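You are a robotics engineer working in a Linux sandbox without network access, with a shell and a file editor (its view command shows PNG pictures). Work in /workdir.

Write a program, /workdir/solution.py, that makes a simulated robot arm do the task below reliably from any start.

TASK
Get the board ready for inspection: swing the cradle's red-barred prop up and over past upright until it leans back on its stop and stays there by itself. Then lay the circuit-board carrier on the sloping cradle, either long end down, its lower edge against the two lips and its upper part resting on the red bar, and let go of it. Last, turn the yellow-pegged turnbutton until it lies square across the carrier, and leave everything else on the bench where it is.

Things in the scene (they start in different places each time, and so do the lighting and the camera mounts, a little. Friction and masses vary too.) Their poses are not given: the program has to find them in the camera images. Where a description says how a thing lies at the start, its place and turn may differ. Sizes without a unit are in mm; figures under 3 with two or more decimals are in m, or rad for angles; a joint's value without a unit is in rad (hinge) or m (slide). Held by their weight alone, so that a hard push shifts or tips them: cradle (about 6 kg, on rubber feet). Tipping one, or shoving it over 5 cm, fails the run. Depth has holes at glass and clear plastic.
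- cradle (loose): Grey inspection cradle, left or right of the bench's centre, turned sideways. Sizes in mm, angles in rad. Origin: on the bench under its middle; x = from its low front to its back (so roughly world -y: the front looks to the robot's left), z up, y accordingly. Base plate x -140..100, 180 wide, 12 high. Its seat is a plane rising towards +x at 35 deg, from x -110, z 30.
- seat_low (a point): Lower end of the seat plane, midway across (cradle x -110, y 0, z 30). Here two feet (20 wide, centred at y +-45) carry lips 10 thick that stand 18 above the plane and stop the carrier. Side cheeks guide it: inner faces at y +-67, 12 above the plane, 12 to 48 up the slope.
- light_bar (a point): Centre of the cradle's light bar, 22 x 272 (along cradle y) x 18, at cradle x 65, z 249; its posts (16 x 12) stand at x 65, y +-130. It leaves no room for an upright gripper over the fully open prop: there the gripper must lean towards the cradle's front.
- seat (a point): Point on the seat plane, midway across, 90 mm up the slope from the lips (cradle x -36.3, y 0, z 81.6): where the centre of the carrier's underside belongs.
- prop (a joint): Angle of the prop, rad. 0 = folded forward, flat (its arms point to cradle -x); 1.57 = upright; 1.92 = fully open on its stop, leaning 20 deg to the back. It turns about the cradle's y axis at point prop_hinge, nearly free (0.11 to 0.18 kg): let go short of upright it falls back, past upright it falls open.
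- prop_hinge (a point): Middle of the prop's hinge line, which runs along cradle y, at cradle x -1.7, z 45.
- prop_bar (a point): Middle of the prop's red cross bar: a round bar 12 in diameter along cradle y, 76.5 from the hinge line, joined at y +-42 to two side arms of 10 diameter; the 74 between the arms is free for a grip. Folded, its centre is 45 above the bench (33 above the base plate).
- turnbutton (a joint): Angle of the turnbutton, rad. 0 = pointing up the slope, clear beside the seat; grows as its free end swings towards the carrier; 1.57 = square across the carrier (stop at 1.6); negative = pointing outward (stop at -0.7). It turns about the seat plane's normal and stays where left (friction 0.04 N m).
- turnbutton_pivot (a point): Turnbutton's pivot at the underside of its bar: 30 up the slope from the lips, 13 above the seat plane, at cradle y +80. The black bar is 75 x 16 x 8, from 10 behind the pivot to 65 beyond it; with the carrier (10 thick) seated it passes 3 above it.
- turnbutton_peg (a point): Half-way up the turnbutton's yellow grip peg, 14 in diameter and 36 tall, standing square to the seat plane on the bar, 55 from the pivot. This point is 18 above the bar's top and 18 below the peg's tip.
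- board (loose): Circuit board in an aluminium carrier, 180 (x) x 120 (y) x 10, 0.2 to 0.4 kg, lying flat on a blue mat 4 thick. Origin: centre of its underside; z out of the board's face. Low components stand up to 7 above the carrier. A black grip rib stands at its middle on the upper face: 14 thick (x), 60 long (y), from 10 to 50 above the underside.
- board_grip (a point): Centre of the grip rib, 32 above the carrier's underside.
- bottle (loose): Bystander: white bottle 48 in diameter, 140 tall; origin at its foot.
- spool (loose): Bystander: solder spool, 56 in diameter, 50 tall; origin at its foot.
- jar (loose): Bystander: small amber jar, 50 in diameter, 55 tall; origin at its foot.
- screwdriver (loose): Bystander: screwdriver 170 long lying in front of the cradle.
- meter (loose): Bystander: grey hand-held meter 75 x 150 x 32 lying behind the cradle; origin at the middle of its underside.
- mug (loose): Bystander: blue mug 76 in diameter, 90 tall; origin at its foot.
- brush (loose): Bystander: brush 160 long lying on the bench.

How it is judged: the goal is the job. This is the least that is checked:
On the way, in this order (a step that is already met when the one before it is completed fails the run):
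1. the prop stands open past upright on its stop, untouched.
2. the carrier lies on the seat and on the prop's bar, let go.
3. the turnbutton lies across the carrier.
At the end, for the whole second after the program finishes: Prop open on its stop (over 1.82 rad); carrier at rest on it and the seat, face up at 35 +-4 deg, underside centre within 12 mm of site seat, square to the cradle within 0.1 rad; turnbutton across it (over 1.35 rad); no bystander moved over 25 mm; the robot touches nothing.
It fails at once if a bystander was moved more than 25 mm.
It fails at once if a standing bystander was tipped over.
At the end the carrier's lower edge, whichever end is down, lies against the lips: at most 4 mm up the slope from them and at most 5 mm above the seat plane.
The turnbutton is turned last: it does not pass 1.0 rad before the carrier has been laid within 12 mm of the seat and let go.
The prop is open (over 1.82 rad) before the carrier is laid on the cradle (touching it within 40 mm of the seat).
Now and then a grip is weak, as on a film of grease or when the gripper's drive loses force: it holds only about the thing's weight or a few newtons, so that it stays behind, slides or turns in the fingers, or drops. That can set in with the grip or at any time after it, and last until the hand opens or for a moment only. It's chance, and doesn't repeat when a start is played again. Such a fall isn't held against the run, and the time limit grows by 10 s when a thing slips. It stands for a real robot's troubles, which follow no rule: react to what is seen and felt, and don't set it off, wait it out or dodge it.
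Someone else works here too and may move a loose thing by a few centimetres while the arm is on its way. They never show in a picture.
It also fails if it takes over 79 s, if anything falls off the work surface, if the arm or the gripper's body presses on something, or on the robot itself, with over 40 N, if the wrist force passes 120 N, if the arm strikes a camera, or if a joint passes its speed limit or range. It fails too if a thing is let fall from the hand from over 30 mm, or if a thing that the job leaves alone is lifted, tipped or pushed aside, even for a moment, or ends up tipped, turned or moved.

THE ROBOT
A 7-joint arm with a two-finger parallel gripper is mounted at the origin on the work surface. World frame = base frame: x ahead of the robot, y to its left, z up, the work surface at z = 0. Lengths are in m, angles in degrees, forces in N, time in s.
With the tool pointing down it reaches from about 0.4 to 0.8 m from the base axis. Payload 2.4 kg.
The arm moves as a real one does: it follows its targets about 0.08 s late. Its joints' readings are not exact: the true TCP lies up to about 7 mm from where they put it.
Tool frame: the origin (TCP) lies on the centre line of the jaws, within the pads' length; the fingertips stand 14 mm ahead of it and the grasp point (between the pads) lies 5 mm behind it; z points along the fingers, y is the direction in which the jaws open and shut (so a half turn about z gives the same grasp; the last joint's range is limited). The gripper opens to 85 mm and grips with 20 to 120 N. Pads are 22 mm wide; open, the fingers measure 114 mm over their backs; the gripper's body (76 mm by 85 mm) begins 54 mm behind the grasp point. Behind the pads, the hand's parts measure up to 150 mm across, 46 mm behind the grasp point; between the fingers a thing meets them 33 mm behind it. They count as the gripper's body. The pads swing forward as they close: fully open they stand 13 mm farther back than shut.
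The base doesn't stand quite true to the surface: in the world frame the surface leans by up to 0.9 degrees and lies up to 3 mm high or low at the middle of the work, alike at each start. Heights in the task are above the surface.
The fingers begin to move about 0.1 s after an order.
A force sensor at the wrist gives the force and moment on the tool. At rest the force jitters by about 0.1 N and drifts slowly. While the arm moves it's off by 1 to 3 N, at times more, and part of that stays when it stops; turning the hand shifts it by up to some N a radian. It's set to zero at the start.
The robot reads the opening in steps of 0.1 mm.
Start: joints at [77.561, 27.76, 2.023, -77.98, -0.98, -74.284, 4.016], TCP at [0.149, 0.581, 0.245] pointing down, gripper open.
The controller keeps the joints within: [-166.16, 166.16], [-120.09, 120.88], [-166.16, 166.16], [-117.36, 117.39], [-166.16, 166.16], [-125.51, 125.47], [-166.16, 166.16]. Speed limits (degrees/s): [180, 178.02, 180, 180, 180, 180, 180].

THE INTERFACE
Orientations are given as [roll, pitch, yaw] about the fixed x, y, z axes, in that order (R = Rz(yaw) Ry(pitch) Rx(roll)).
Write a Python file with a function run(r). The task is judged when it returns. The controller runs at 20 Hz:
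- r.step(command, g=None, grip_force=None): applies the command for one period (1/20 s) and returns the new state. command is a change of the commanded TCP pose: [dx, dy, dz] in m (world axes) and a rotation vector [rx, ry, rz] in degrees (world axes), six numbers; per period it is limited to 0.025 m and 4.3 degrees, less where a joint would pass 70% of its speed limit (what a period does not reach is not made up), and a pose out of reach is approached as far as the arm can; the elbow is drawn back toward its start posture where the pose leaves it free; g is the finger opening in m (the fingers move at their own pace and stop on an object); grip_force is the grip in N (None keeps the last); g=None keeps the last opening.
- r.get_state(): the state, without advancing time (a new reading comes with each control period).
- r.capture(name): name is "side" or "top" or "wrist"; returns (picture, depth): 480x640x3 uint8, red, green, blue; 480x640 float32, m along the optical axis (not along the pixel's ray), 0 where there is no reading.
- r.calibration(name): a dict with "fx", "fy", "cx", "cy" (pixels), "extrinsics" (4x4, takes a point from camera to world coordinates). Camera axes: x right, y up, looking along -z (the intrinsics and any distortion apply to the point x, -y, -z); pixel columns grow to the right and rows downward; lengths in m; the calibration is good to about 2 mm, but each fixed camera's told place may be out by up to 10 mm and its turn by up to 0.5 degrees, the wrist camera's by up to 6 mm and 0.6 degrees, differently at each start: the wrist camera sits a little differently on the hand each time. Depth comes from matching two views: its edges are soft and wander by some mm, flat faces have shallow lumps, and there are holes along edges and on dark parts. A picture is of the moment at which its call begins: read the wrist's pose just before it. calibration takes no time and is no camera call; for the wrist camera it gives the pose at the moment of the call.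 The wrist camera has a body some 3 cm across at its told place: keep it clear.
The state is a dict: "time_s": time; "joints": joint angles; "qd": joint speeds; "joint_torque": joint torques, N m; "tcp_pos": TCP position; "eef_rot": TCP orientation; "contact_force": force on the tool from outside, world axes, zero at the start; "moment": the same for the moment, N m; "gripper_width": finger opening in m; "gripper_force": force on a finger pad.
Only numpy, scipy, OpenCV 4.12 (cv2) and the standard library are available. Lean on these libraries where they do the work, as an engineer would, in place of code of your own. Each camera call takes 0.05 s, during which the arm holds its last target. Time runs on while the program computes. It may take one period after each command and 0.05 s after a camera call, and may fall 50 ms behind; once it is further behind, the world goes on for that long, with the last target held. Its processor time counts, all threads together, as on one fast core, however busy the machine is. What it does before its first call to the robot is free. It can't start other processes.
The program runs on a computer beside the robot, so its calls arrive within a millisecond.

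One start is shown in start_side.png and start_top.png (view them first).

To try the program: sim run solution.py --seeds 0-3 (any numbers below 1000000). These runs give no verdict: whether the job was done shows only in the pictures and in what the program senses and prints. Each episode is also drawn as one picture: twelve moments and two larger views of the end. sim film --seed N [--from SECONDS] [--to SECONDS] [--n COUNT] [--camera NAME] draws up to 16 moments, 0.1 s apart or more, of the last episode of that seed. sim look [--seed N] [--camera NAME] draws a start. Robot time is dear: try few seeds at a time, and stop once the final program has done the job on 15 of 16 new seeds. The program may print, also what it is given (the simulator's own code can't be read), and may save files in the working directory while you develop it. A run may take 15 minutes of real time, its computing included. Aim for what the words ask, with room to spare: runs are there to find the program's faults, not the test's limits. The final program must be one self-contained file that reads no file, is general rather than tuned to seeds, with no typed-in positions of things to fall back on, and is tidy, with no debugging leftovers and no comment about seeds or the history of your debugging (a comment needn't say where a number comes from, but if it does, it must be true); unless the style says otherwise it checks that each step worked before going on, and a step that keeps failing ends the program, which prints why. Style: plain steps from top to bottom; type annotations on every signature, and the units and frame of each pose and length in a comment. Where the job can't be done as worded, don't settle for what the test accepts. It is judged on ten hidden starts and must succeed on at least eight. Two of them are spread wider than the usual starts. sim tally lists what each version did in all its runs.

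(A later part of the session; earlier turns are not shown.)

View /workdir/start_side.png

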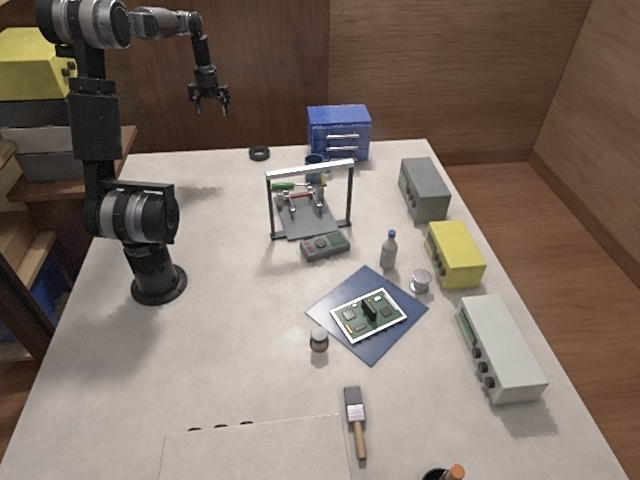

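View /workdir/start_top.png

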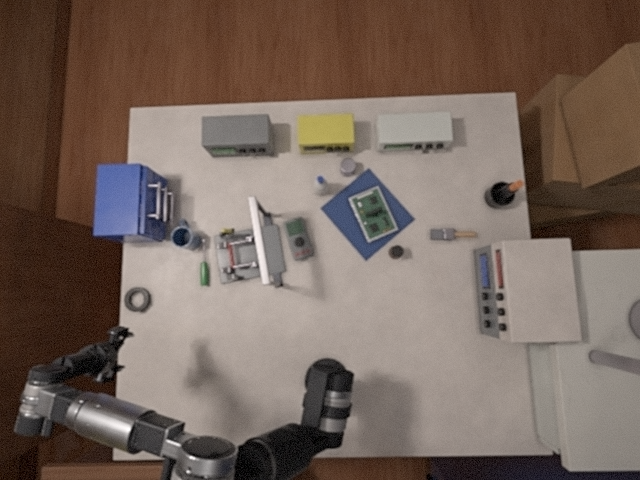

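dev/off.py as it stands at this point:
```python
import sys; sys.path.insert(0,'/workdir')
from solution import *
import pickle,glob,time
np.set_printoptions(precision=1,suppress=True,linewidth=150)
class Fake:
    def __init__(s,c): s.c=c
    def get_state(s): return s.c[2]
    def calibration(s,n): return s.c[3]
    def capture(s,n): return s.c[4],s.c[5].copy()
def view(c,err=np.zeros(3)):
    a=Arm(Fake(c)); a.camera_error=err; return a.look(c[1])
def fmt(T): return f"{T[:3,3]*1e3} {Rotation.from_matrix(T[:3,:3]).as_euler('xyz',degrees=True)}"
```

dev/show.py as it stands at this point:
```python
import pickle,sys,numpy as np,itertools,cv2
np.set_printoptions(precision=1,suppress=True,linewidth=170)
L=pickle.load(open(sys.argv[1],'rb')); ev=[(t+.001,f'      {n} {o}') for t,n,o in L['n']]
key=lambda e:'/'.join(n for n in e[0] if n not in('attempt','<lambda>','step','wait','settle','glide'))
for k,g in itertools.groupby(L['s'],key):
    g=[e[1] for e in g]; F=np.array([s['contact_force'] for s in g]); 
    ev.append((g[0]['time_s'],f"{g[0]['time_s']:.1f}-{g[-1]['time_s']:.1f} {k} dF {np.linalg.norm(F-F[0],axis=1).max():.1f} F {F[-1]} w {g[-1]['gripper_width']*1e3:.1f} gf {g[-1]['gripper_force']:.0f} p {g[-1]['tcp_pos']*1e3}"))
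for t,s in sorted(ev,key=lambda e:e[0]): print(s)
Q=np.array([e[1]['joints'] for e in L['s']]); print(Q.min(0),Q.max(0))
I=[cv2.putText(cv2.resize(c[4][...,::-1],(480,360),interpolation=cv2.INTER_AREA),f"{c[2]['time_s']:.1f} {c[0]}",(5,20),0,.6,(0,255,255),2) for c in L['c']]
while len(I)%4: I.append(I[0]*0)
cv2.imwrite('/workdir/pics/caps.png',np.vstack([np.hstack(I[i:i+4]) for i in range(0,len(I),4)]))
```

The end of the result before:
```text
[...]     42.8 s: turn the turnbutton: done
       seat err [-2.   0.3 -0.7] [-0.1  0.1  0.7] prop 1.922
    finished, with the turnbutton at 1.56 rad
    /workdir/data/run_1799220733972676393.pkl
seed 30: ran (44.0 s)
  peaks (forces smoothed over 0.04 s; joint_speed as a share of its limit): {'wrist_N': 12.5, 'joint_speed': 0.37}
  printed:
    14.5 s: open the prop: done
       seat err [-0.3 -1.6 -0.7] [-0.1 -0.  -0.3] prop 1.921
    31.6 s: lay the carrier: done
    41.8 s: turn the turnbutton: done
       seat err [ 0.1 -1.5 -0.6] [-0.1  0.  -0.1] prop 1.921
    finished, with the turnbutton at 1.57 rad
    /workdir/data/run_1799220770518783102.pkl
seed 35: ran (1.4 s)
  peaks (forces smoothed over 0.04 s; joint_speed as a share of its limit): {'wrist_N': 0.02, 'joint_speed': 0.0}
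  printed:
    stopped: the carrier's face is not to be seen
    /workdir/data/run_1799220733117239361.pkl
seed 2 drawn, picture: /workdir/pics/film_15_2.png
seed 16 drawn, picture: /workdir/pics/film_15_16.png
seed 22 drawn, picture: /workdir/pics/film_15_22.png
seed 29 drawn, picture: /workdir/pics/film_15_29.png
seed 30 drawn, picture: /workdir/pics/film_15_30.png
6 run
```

```bash
cd /workdir/dev; cat > t3.py <<'E'
from off import *
rows=[]
for f in sorted(glob.glob('../data/run_*'))[1:]:
    C=pickle.load(open(f,'rb'))['c']; c=C[1]; v=view(c)
    red,green,blue=cv2.split(v.rgb); g=(green > 1.15 * red) & (green > 1.06 * blue)
    p=patches(v,g); print(f[-12:],[int(q.sum()) for q in p])
    pl=fit_plane(v.points[p[0]]); h=heights(v,pl); print(fmt(pl))
    y,x=np.nonzero(p[0]); y,x=int(y.mean()),int(x.mean()); sl=np.s_[y-50:y+50,x-50:x+50]
    rows.append(cv2.resize(np.vstack([c[4][...,::-1][sl],np.dstack([g*255]*3).astype(np.uint8)[sl],np.dstack([(abs(h)<.005)*255]*3).astype(np.uint8)[sl]]),None,fx=2.5,fy=2.5,interpolation=0))
cv2.imwrite('../pics/a.png',np.hstack(rows))
E
python3 t3.py; python3 show.py ../data/run_1799220731289542114.pkl | tail -32
```

View /workdir/pics/a.png

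View /workdir/pics/caps.png

```text
87348919.pkl [840, 171]
[509.8 -97.3   3.1] [  -0.    -1.1 -174.7]
39663087.pkl [568, 141]
[553.2 165.4  21. ] [ -0.4  -0.2 141. ]
85655092.pkl [723, 174]
[ 516.7 -238.1   15.1] [  0.1  -0.4 163.6]
89542114.pkl [365, 163, 84]
[ 466.9 -293.8   14.7] [   0.4   -1.1 -133.2]
17239361.pkl [107, 93]
[336.3 351.6  28. ] [ -63.5  -10.6 -164.1]
72676393.pkl [312, 130]
[544.8 236.5   0.4] [  -1.7   -2.5 -178.4]
18783102.pkl [400, 118]
[463.2 324.9  -0.4] [  0.5   1.7 -98.5]
      measure_cradle [478.4 220.7  -1.7] [ -0.9   0.2 -96.4]
      measure_carrier [476.3 309.4 155.9] [ -0.6 -34.8 -96. ]
      held_carrier [-0.5 -1.9 34.7] [180.    0.1  90. ]
28.3-30.9 lay_carrier/seat_carrier/move dF 2.0 F [-1.   0.5 -2.9] w 13.1 gf 60 p [486.3 270.8 119.2]
      measure_carrier [485.7 270.1 114.1] [ -0.9 -34.9 -95.9]
      held_carrier [-0.6 -2.1 34.8] [179.9   0.1  90.1]
30.9-33.1 lay_carrier/seat_carrier/feel dF 11.8 F [-0.4 -3.2  3.2] w 13.1 gf 61 p [486.8 275.6 107.5]
33.1-33.5 lay_carrier/seat_carrier/fingers dF 4.6 F [-1.   0.5  0.4] w 40.0 gf 0 p [486.6 277.2 107.5]
33.6-34.1 lay_carrier/seat_carrier/back_off/move dF 1.7 F [-0.9  0.5  0.4] w 40.0 gf 0 p [491.8 310.8 157. ]
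34.2-34.8 lay_carrier/check_carrier/check_carrier/survey_cradle/travel/move dF 2.0 F [-1.   0.3  0.6] w 40.0 gf 0 p [496.6 358.8 192.5]
      measure_cradle [478.1 220.9  -2.1] [ -0.6   0.2 -96.7]
      measure_carrier [482.8 257.   78.5] [ -0.6 -34.8 -96.4]
      measure_turnbutton -0.5418
34.9-34.9 set_turnbutton/order_fingers dF 0.0 F [-1.1  0.4  0.2] w 40.0 gf 0 p [496.3 358.6 192.3]
34.9-38.1 set_turnbutton/survey_cradle/travel/move dF 2.1 F [-0.4 -0.1  0.4] w 36.0 gf 0 p [601.9 319.4 170.8]
      measure_cradle [468.7 232.2  -1.8] [  -0.3    0.1 -104. ]
      measure_cradle [468.8 231.9  -1.8] [  -0.3    0.2 -104.5]
      measure_turnbutton -0.6546
38.2-40.0 set_turnbutton/move dF 1.6 F [-0.1  0.2  0.7] w 36.0 gf 0 p [598.2 280.5 110.9]
40.0-40.4 set_turnbutton/fingers dF 0.3 F [-0.1 -0.   0.7] w 18.0 gf 0 p [598.4 280.  111.5]
40.4-43.7 set_turnbutton dF 7.5 F [-4.  -3.2  6.3] w 18.0 gf 3 p [524.2 336.9  86.8]
43.8-44.0 set_turnbutton/fingers dF 7.9 F [-0.9  0.4  0.4] w 32.0 gf 0 p [524.3 337.9  85.6]
44.1-45.1 set_turnbutton/back_off/move dF 1.8 F [-1.   0.4  0.3] w 32.0 gf 0 p [531.9 364.6 126.7]
45.1-46.7 set_turnbutton/survey_cradle/travel/move dF 2.3 F [-0.7  0.7  0.5] w 32.0 gf 0 p [496.7 358.2 193.6]
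      measure_cradle [478.3 221.1  -2.1] [ -0.7   0.2 -96.7]
      measure_cradle [478.1 220.9  -2.2] [ -0.5   0.2 -96.6]
      measure_turnbutton 1.5711
46.8-47.1 check_carrier/check_carrier/survey_cradle/travel/move dF 0.7 F [-0.8  0.6  0.4] w 32.0 gf 0 p [496.1 358.1 191.2]
      measure_cradle [478.  220.8  -2. ] [ -0.7   0.1 -96.5]
      measure_carrier [482.7 254.4  80.3] [ -0.8 -34.8 -96.1]
      measure_turnbutton 1.5752
[ -30.     9.7  -15.3  -93.2  -32.4 -111.5  -44.8] [ 77.6  64.1  16.2 -33.3   7.8 -48.3  59.1]
```

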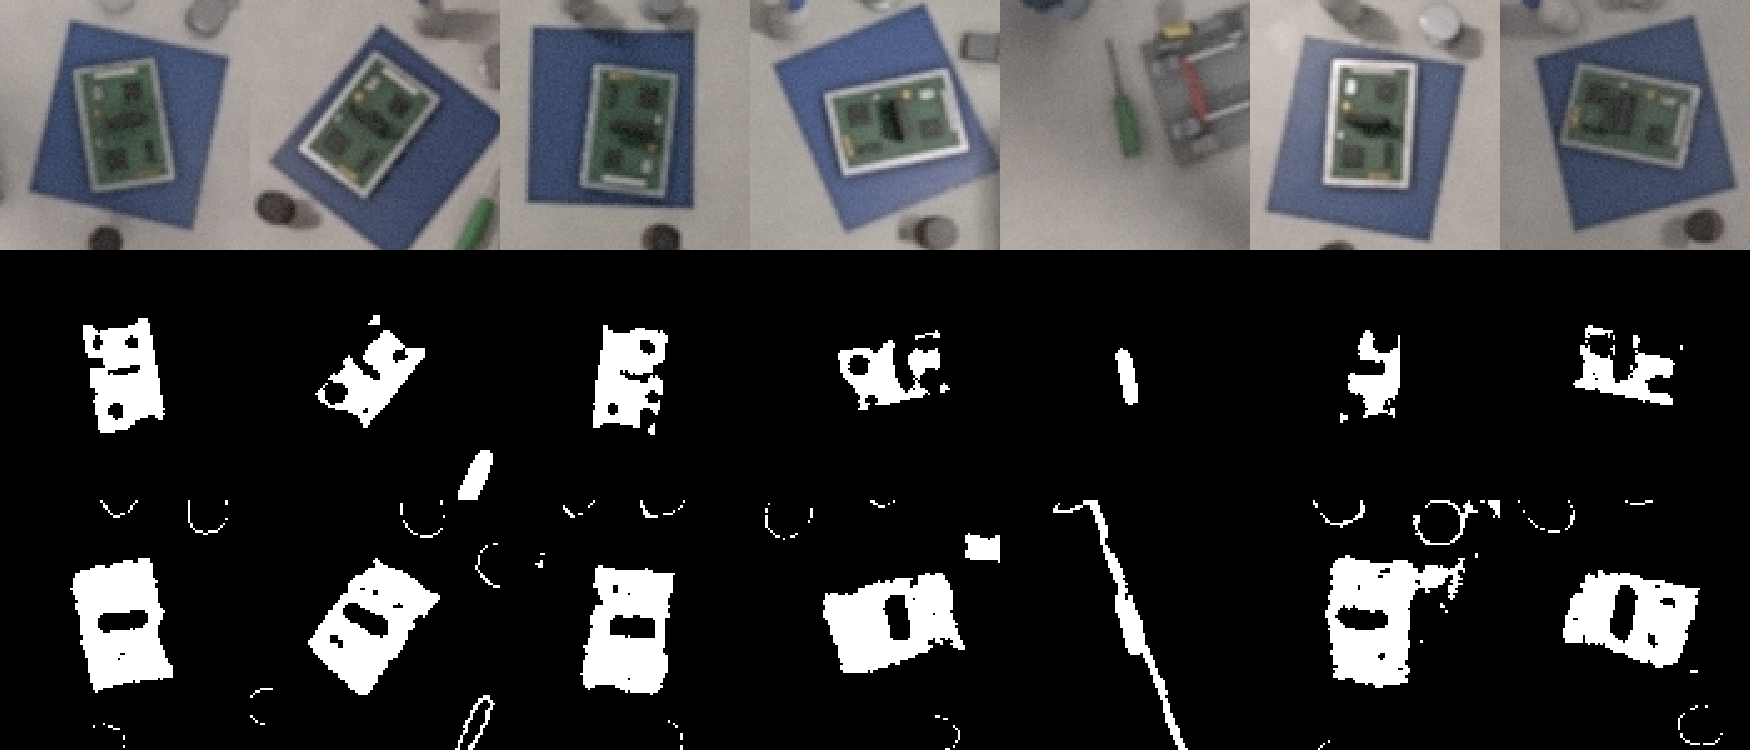

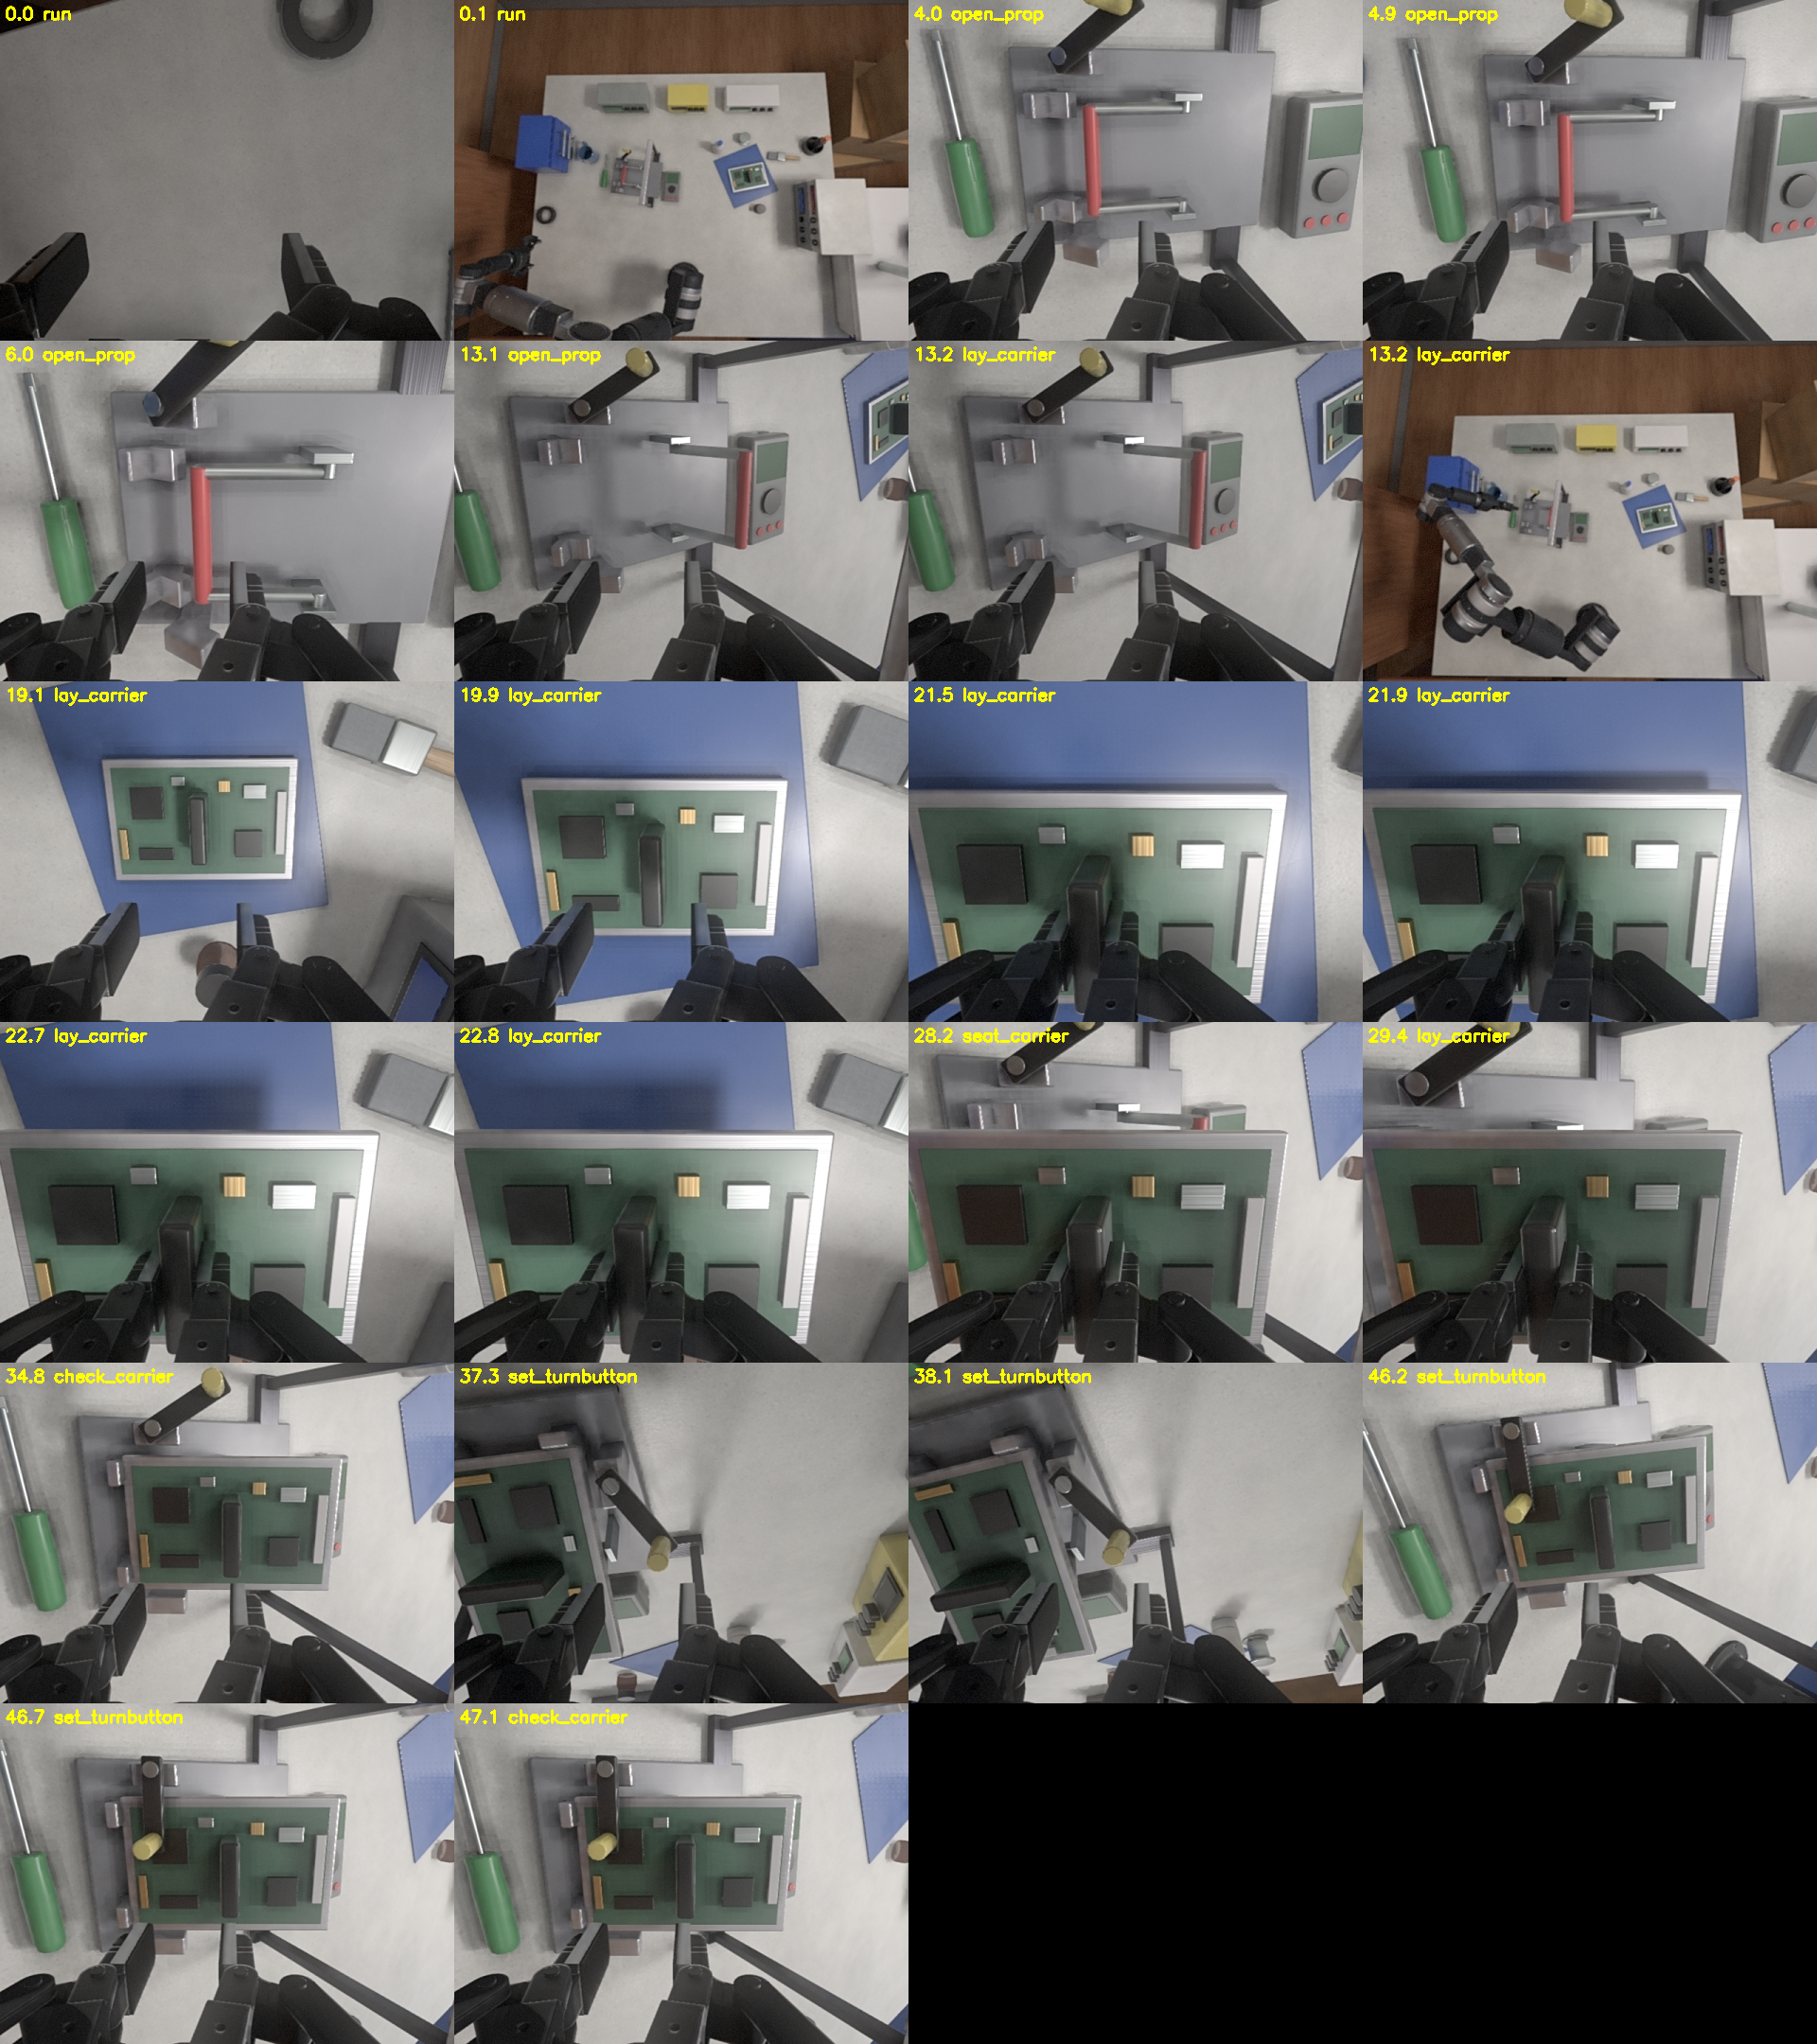

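```bash
cd /workdir/dev; cat > t4.py <<'E'
from off import *
def draw(im,v,T,half,col):
    P=np.array([[sx*half[0],sy*half[1],0,1] for sx,sy in [(-1,-1),(1,-1),(1,1),(-1,1)]])@(v.projection@T).T
    cv2.polylines(im,[np.round((P[:,:2]/P[:,2:]*2+.5)*16).astype(np.int32)],True,col,1,cv2.LINE_AA,4)
rows=[]
for f in sys.argv[1:]:
    L=pickle.load(open(f,'rb')); C=L['c']; err=wrist_camera_error(view(C[0])); g=spot_cradle(view(C[1]))
    v=view(C[-1],err); im=cv2.resize(C[-1][4][...,::-1],None,fx=2,fy=2,interpolation=cv2.INTER_CUBIC)
    cr=measure_cradle(v,g); ca=measure_carrier(v,cr[:3,0]); print(fmt(relative(cr@SEAT,ca)))
    draw(im,v,cr@PLATE,PLATE_HALF,(0,0,255)); draw(im,v,ca@shift(z=.01),CARRIER_HALF,(255,0,0))
    rows.append(im[60:760,100:1100])
cv2.imwrite('../pics/a.png',np.vstack([np.hstack(rows[:2]),np.hstack(rows[2:])]))
E
python3 t4.py ../data/run_1799220729239663087.pkl ../data/run_1799220731289542114.pkl ../data/run_1799220733972676393.pkl ../data/run_1799220770518783102.pkl
python3 show.py ../data/run_1799220729239663087.pkl | tail -32;python3 show.py ../data/run_1799220733972676393.pkl | tail -32
for f in ../data/run_*; do python3 show.py $f | tail -1; done
cat > t5.py <<'E'
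import cv2,numpy as np,glob,os
F=sorted(glob.glob('../pics/look_*'),key=os.path.getmtime)[-30:]
I=[]
for f in F:
    rgb=cv2.blur(cv2.imread(f)[...,::-1],(3,3)).astype(np.float32)+1
    colours = rgb[::8, ::8].reshape(-1, 3)
    grey = colours[(np.ptp(colours, axis=1) < 0.2 * colours.max(axis=1)) & (colours[:, 1] > 60)]
    w=np.median(grey / grey[:, 1:2], axis=0); rgb/=w
    r,g,b=cv2.split(rgb); o=np.zeros_like(rgb,np.uint8)
    for t,c in [(1.05,(0,0,160)),(1.08,(0,200,200)),(1.12,(255,255,255))]: o[(g>t*r)&(g>1.02*b)]=c
    I.append(o[130:350,150:490])
cv2.imwrite('../pics/b.png',np.vstack([np.hstack(I[i:i+5]) for i in range(0,30,5)]))
E
python3 t5.py
```

View /workdir/pics/a.png

View /workdir/pics/b.png

```text
[ 1.7 -1.2 -0.9] [-0.1  0.1 -0.2]
[ 2.2 -0.2 -1. ] [ 0.   0.1 -0.1]
[-2.   0.3 -0.8] [-0.   0.1  0.7]
[ 0.1 -1.5 -0.6] [-0.1 -0.  -0.2]
      held_carrier [-0.7 -2.2 35.4] [179.9   0.2  90.2]
21.5-25.4 lay_carrier/seat_carrier/survey_cradle/travel/move dF 2.7 F [-0.7 -0.1 -3.5] w 13.0 gf 60 p [414.4 -51.5 183.7]
      measure_cradle [ 393.3 -157.4   -3. ] [  -0.5    0.  -107.5]
      measure_carrier [408.4 -68.9 153.4] [  -0.1  -34.8 -107.3]
      held_carrier [-0.6 -2.1 35.3] [179.9   0.2  90.2]
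25.6-27.2 lay_carrier/seat_carrier/move dF 1.9 F [-0.5 -0.1 -3.4] w 13.0 gf 60 p [ 410.4 -109.   118.4]
      measure_carrier [ 408.4 -110.7  112.7] [  -0.5  -35.1 -107.3]
      held_carrier [-0.8 -2.1 35.3] [179.9   0.2  90.2]
27.2-29.6 lay_carrier/seat_carrier/feel dF 15.1 F [1.1 5.  1.9] w 13.0 gf 61 p [ 411.4 -105.8  107.1]
29.7-30.1 lay_carrier/seat_carrier/fingers dF 3.6 F [-0.6 -0.1  0.1] w 40.0 gf 0 p [ 411.2 -106.   108.4]
30.1-30.7 lay_carrier/seat_carrier/back_off/move dF 1.7 F [-0.9  0.   0.2] w 40.0 gf 0 p [423.1 -72.5 158.8]
30.8-31.3 lay_carrier/check_carrier/check_carrier/survey_cradle/travel/move dF 1.8 F [-0.6 -0.1  0.2] w 40.0 gf 0 p [436.9 -24.8 190.7]
      measure_cradle [ 393.4 -157.3   -2.8] [  -0.5   -0.1 -107.5]
      measure_carrier [ 402.8 -124.5   79.2] [  -0.3  -34.9 -107.5]
      measure_turnbutton -0.0738
31.4-31.4 set_turnbutton/order_fingers dF 0.0 F [-0.5 -0.   0. ] w 40.0 gf 0 p [436.8 -24.8 190.9]
31.4-33.5 set_turnbutton/survey_cradle/travel/move dF 1.3 F [-0.2  0.1  0.2] w 36.0 gf 0 p [508.2 -76.6 173.2]
      measure_cradle [ 397.1 -155.5   -4. ] [  -0.1    0.3 -107.3]
      measure_turnbutton -0.0689
33.6-35.9 set_turnbutton/move dF 1.7 F [0.1 0.  0.1] w 36.0 gf 0 p [ 497.9 -113.3  115.5]
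36.0-36.2 set_turnbutton/fingers dF 0.2 F [0.1 0.1 0.1] w 18.0 gf 0 p [ 498.2 -113.1  115.6]
36.3-39.6 set_turnbutton dF 2.7 F [-0.6 -0.2  0.2] w 18.0 gf 0 p [458.1 -52.9  84.5]
39.6-40.0 set_turnbutton/fingers dF 0.2 F [-0.4 -0.1  0.2] w 32.0 gf 0 p [457.6 -53.2  84.5]
40.0-41.0 set_turnbutton/back_off/move dF 1.5 F [-0.3 -0.   0.3] w 32.0 gf 0 p [466.  -26.  125.3]
41.0-42.1 set_turnbutton/survey_cradle/travel/move dF 2.0 F [-0.7  0.1  0.2] w 32.0 gf 0 p [438.5 -23.9 190.2]
      measure_cradle [ 393.3 -157.    -3. ] [  -0.4   -0.  -107.6]
      measure_turnbutton 1.5654
42.2-43.0 check_carrier/check_carrier/survey_cradle/travel/move dF 0.4 F [-0.4 -0.2  0.3] w 32.0 gf 0 p [436.6 -24.7 190.9]
      measure_cradle [ 393.4 -157.2   -3. ] [  -0.4   -0.  -107.5]
      measure_carrier [ 403.1 -124.1   78.8] [  -0.4  -34.9 -107.4]
      measure_turnbutton 1.5633
[   5.8    6.2  -34.8 -111.9  -29.4  -74.3  -32.2] [ 77.6  39.6   5.  -78.   13.8 -44.9  44.1]
      held_carrier [-1.  -2.3 35.4] [179.9  -0.1  89.7]
23.2-27.7 lay_carrier/seat_carrier/survey_cradle/travel/move dF 3.4 F [-0.6 -1.8 -1.9] w 13.0 gf 60 p [ 424.5 -197.   181.4]
      measure_cradle [ 417.5 -304.    -5.5] [ -0.6   0.6 -99.4]
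      measure_carrier [ 420.3 -214.5  150.8] [ -0.7 -34.3 -98.8]
      held_carrier [-1.  -2.5 35.4] [179.9  -0.1  89.6]
27.8-29.4 lay_carrier/seat_carrier/move dF 1.8 F [-0.1 -2.1 -1.9] w 13.0 gf 60 p [ 427.8 -255.1  116.5]
      measure_carrier [ 426.4 -256.7  110.5] [ -0.7 -34.5 -99.1]
      held_carrier [-0.9 -2.5 35.4] [179.9  -0.1  89.6]
29.4-31.9 lay_carrier/seat_carrier/feel dF 20.8 F [0.7 0.5 1.1] w 13.0 gf 61 p [ 428.6 -251.2  105.2]
31.9-32.3 lay_carrier/seat_carrier/fingers dF 2.1 F [-0.  -2.2  0.7] w 40.0 gf 0 p [ 428.1 -251.2  106.4]
32.4-32.9 lay_carrier/seat_carrier/back_off/move dF 1.4 F [-0.2 -2.   0.8] w 40.0 gf 0 p [ 434.9 -217.5  157.3]
33.0-33.5 lay_carrier/check_carrier/check_carrier/survey_cradle/travel/move dF 1.5 F [-0.2 -2.3  0.8] w 40.0 gf 0 p [ 442.5 -168.6  189.9]
      measure_cradle [ 417.9 -303.4   -5.6] [ -0.6   0.6 -99.4]
      measure_carrier [ 423.6 -267.3   74.7] [ -0.4 -34.4 -99.8]
      measure_turnbutton -0.0412
33.6-33.6 set_turnbutton/order_fingers dF 0.0 F [-0.1 -2.1  0.7] w 40.0 gf 0 p [ 442.4 -168.7  189.9]
33.6-35.7 set_turnbutton/survey_cradle/travel/move dF 1.9 F [ 0.1 -1.  -0.1] w 36.0 gf 0 p [ 518.6 -209.1  171.6]
      measure_cradle [ 418.3 -302.3   -4.9] [ -0.8   0.5 -99.8]
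      measure_turnbutton -0.0298
35.8-37.5 set_turnbutton/move dF 1.7 F [-0.2 -1.  -0.1] w 36.0 gf 0 p [ 511.9 -248.   113.8]
37.6-37.9 set_turnbutton/fingers dF 0.6 F [ 0.3 -1.6  0.4] w 18.0 gf 0 p [ 511.4 -247.9  113.8]
38.0-40.8 set_turnbutton dF 2.5 F [ 0.  -2.1  0.5] w 18.0 gf 0 p [ 465.3 -193.7   83.6]
40.8-41.1 set_turnbutton/fingers dF 0.4 F [ 0.3 -1.9  0.4] w 32.0 gf 0 p [ 465.8 -193.2   83.3]
41.1-41.7 set_turnbutton/back_off/move dF 1.5 F [ 0.2 -1.9  0.7] w 32.0 gf 0 p [ 472.3 -165.3  125.8]
41.8-42.8 set_turnbutton/survey_cradle/travel/move dF 1.7 F [-0.2 -2.3  0.9] w 32.0 gf 0 p [ 444.3 -167.3  189.9]
      measure_cradle [ 417.6 -303.2   -5.6] [ -0.6   0.5 -99.6]
      measure_turnbutton 1.5494
42.9-43.6 check_carrier/check_carrier/survey_cradle/travel/move dF 0.4 F [-0.3 -2.2  0.8] w 32.0 gf 0 p [ 442.9 -168.1  189.5]
      measure_cradle [ 417.8 -303.4   -5.7] [ -0.5   0.5 -99.5]
      measure_carrier [ 424.9 -267.4   74.6] [ -1.2 -34.4 -98.3]
      measure_turnbutton 1.5558
[ -15.8    1.1  -40.6 -113.1  -33.9  -74.3  -58.2] [ 77.6  40.8  12.  -77.7  13.8 -35.8  25.8]
[  -5.5    4.5  -24.6 -102.1  -27.3  -93.2    4. ] [ 77.6  39.5  20.5 -76.5   8.6 -43.9  71.6]
[  -5.6    4.5  -24.6 -102.1  -27.3  -89.   -28.4] [ 77.6  50.4  20.5 -69.6   8.5 -43.8  71.6]
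[   5.8    6.2  -34.8 -111.9  -29.4  -74.3  -32.2] [ 77.6  39.6   5.  -78.   13.8 -44.9  44.1]
[ -20.6   12.8  -20.1  -93.6  -36.2 -103.4  -46.7] [ 77.6  63.5  24.3 -35.3   8.4 -47.5  76.3]
[ -30.     9.7  -15.3  -93.2  -32.4 -111.5  -44.8] [ 77.6  64.1  16.2 -33.3   7.8 -48.3  59.1]
      spot_cradle [412.9 179.    0. ] [  0.    0.  -71.5]
[ -15.8    1.1  -40.6 -113.1  -33.9  -74.3  -58.2] [ 77.6  40.8  12.  -77.7  13.8 -35.8  25.8]
[ -10.7   11.8  -23.9 -102.   -35.6  -74.3  -45.4] [ 77.6  48.3   3.6 -75.   10.7 -45.3  50. ]
Traceback (most recent call last):
  File "/workdir/dev/show.py", line 9, in <module>
    Q=np.array([e[1]['joints'] for e in L['s']]); print(Q.min(0),Q.max(0))
                                                        ~~~~~^^^
ValueError: zero-size array to reduction operation minimum which has no identity
```

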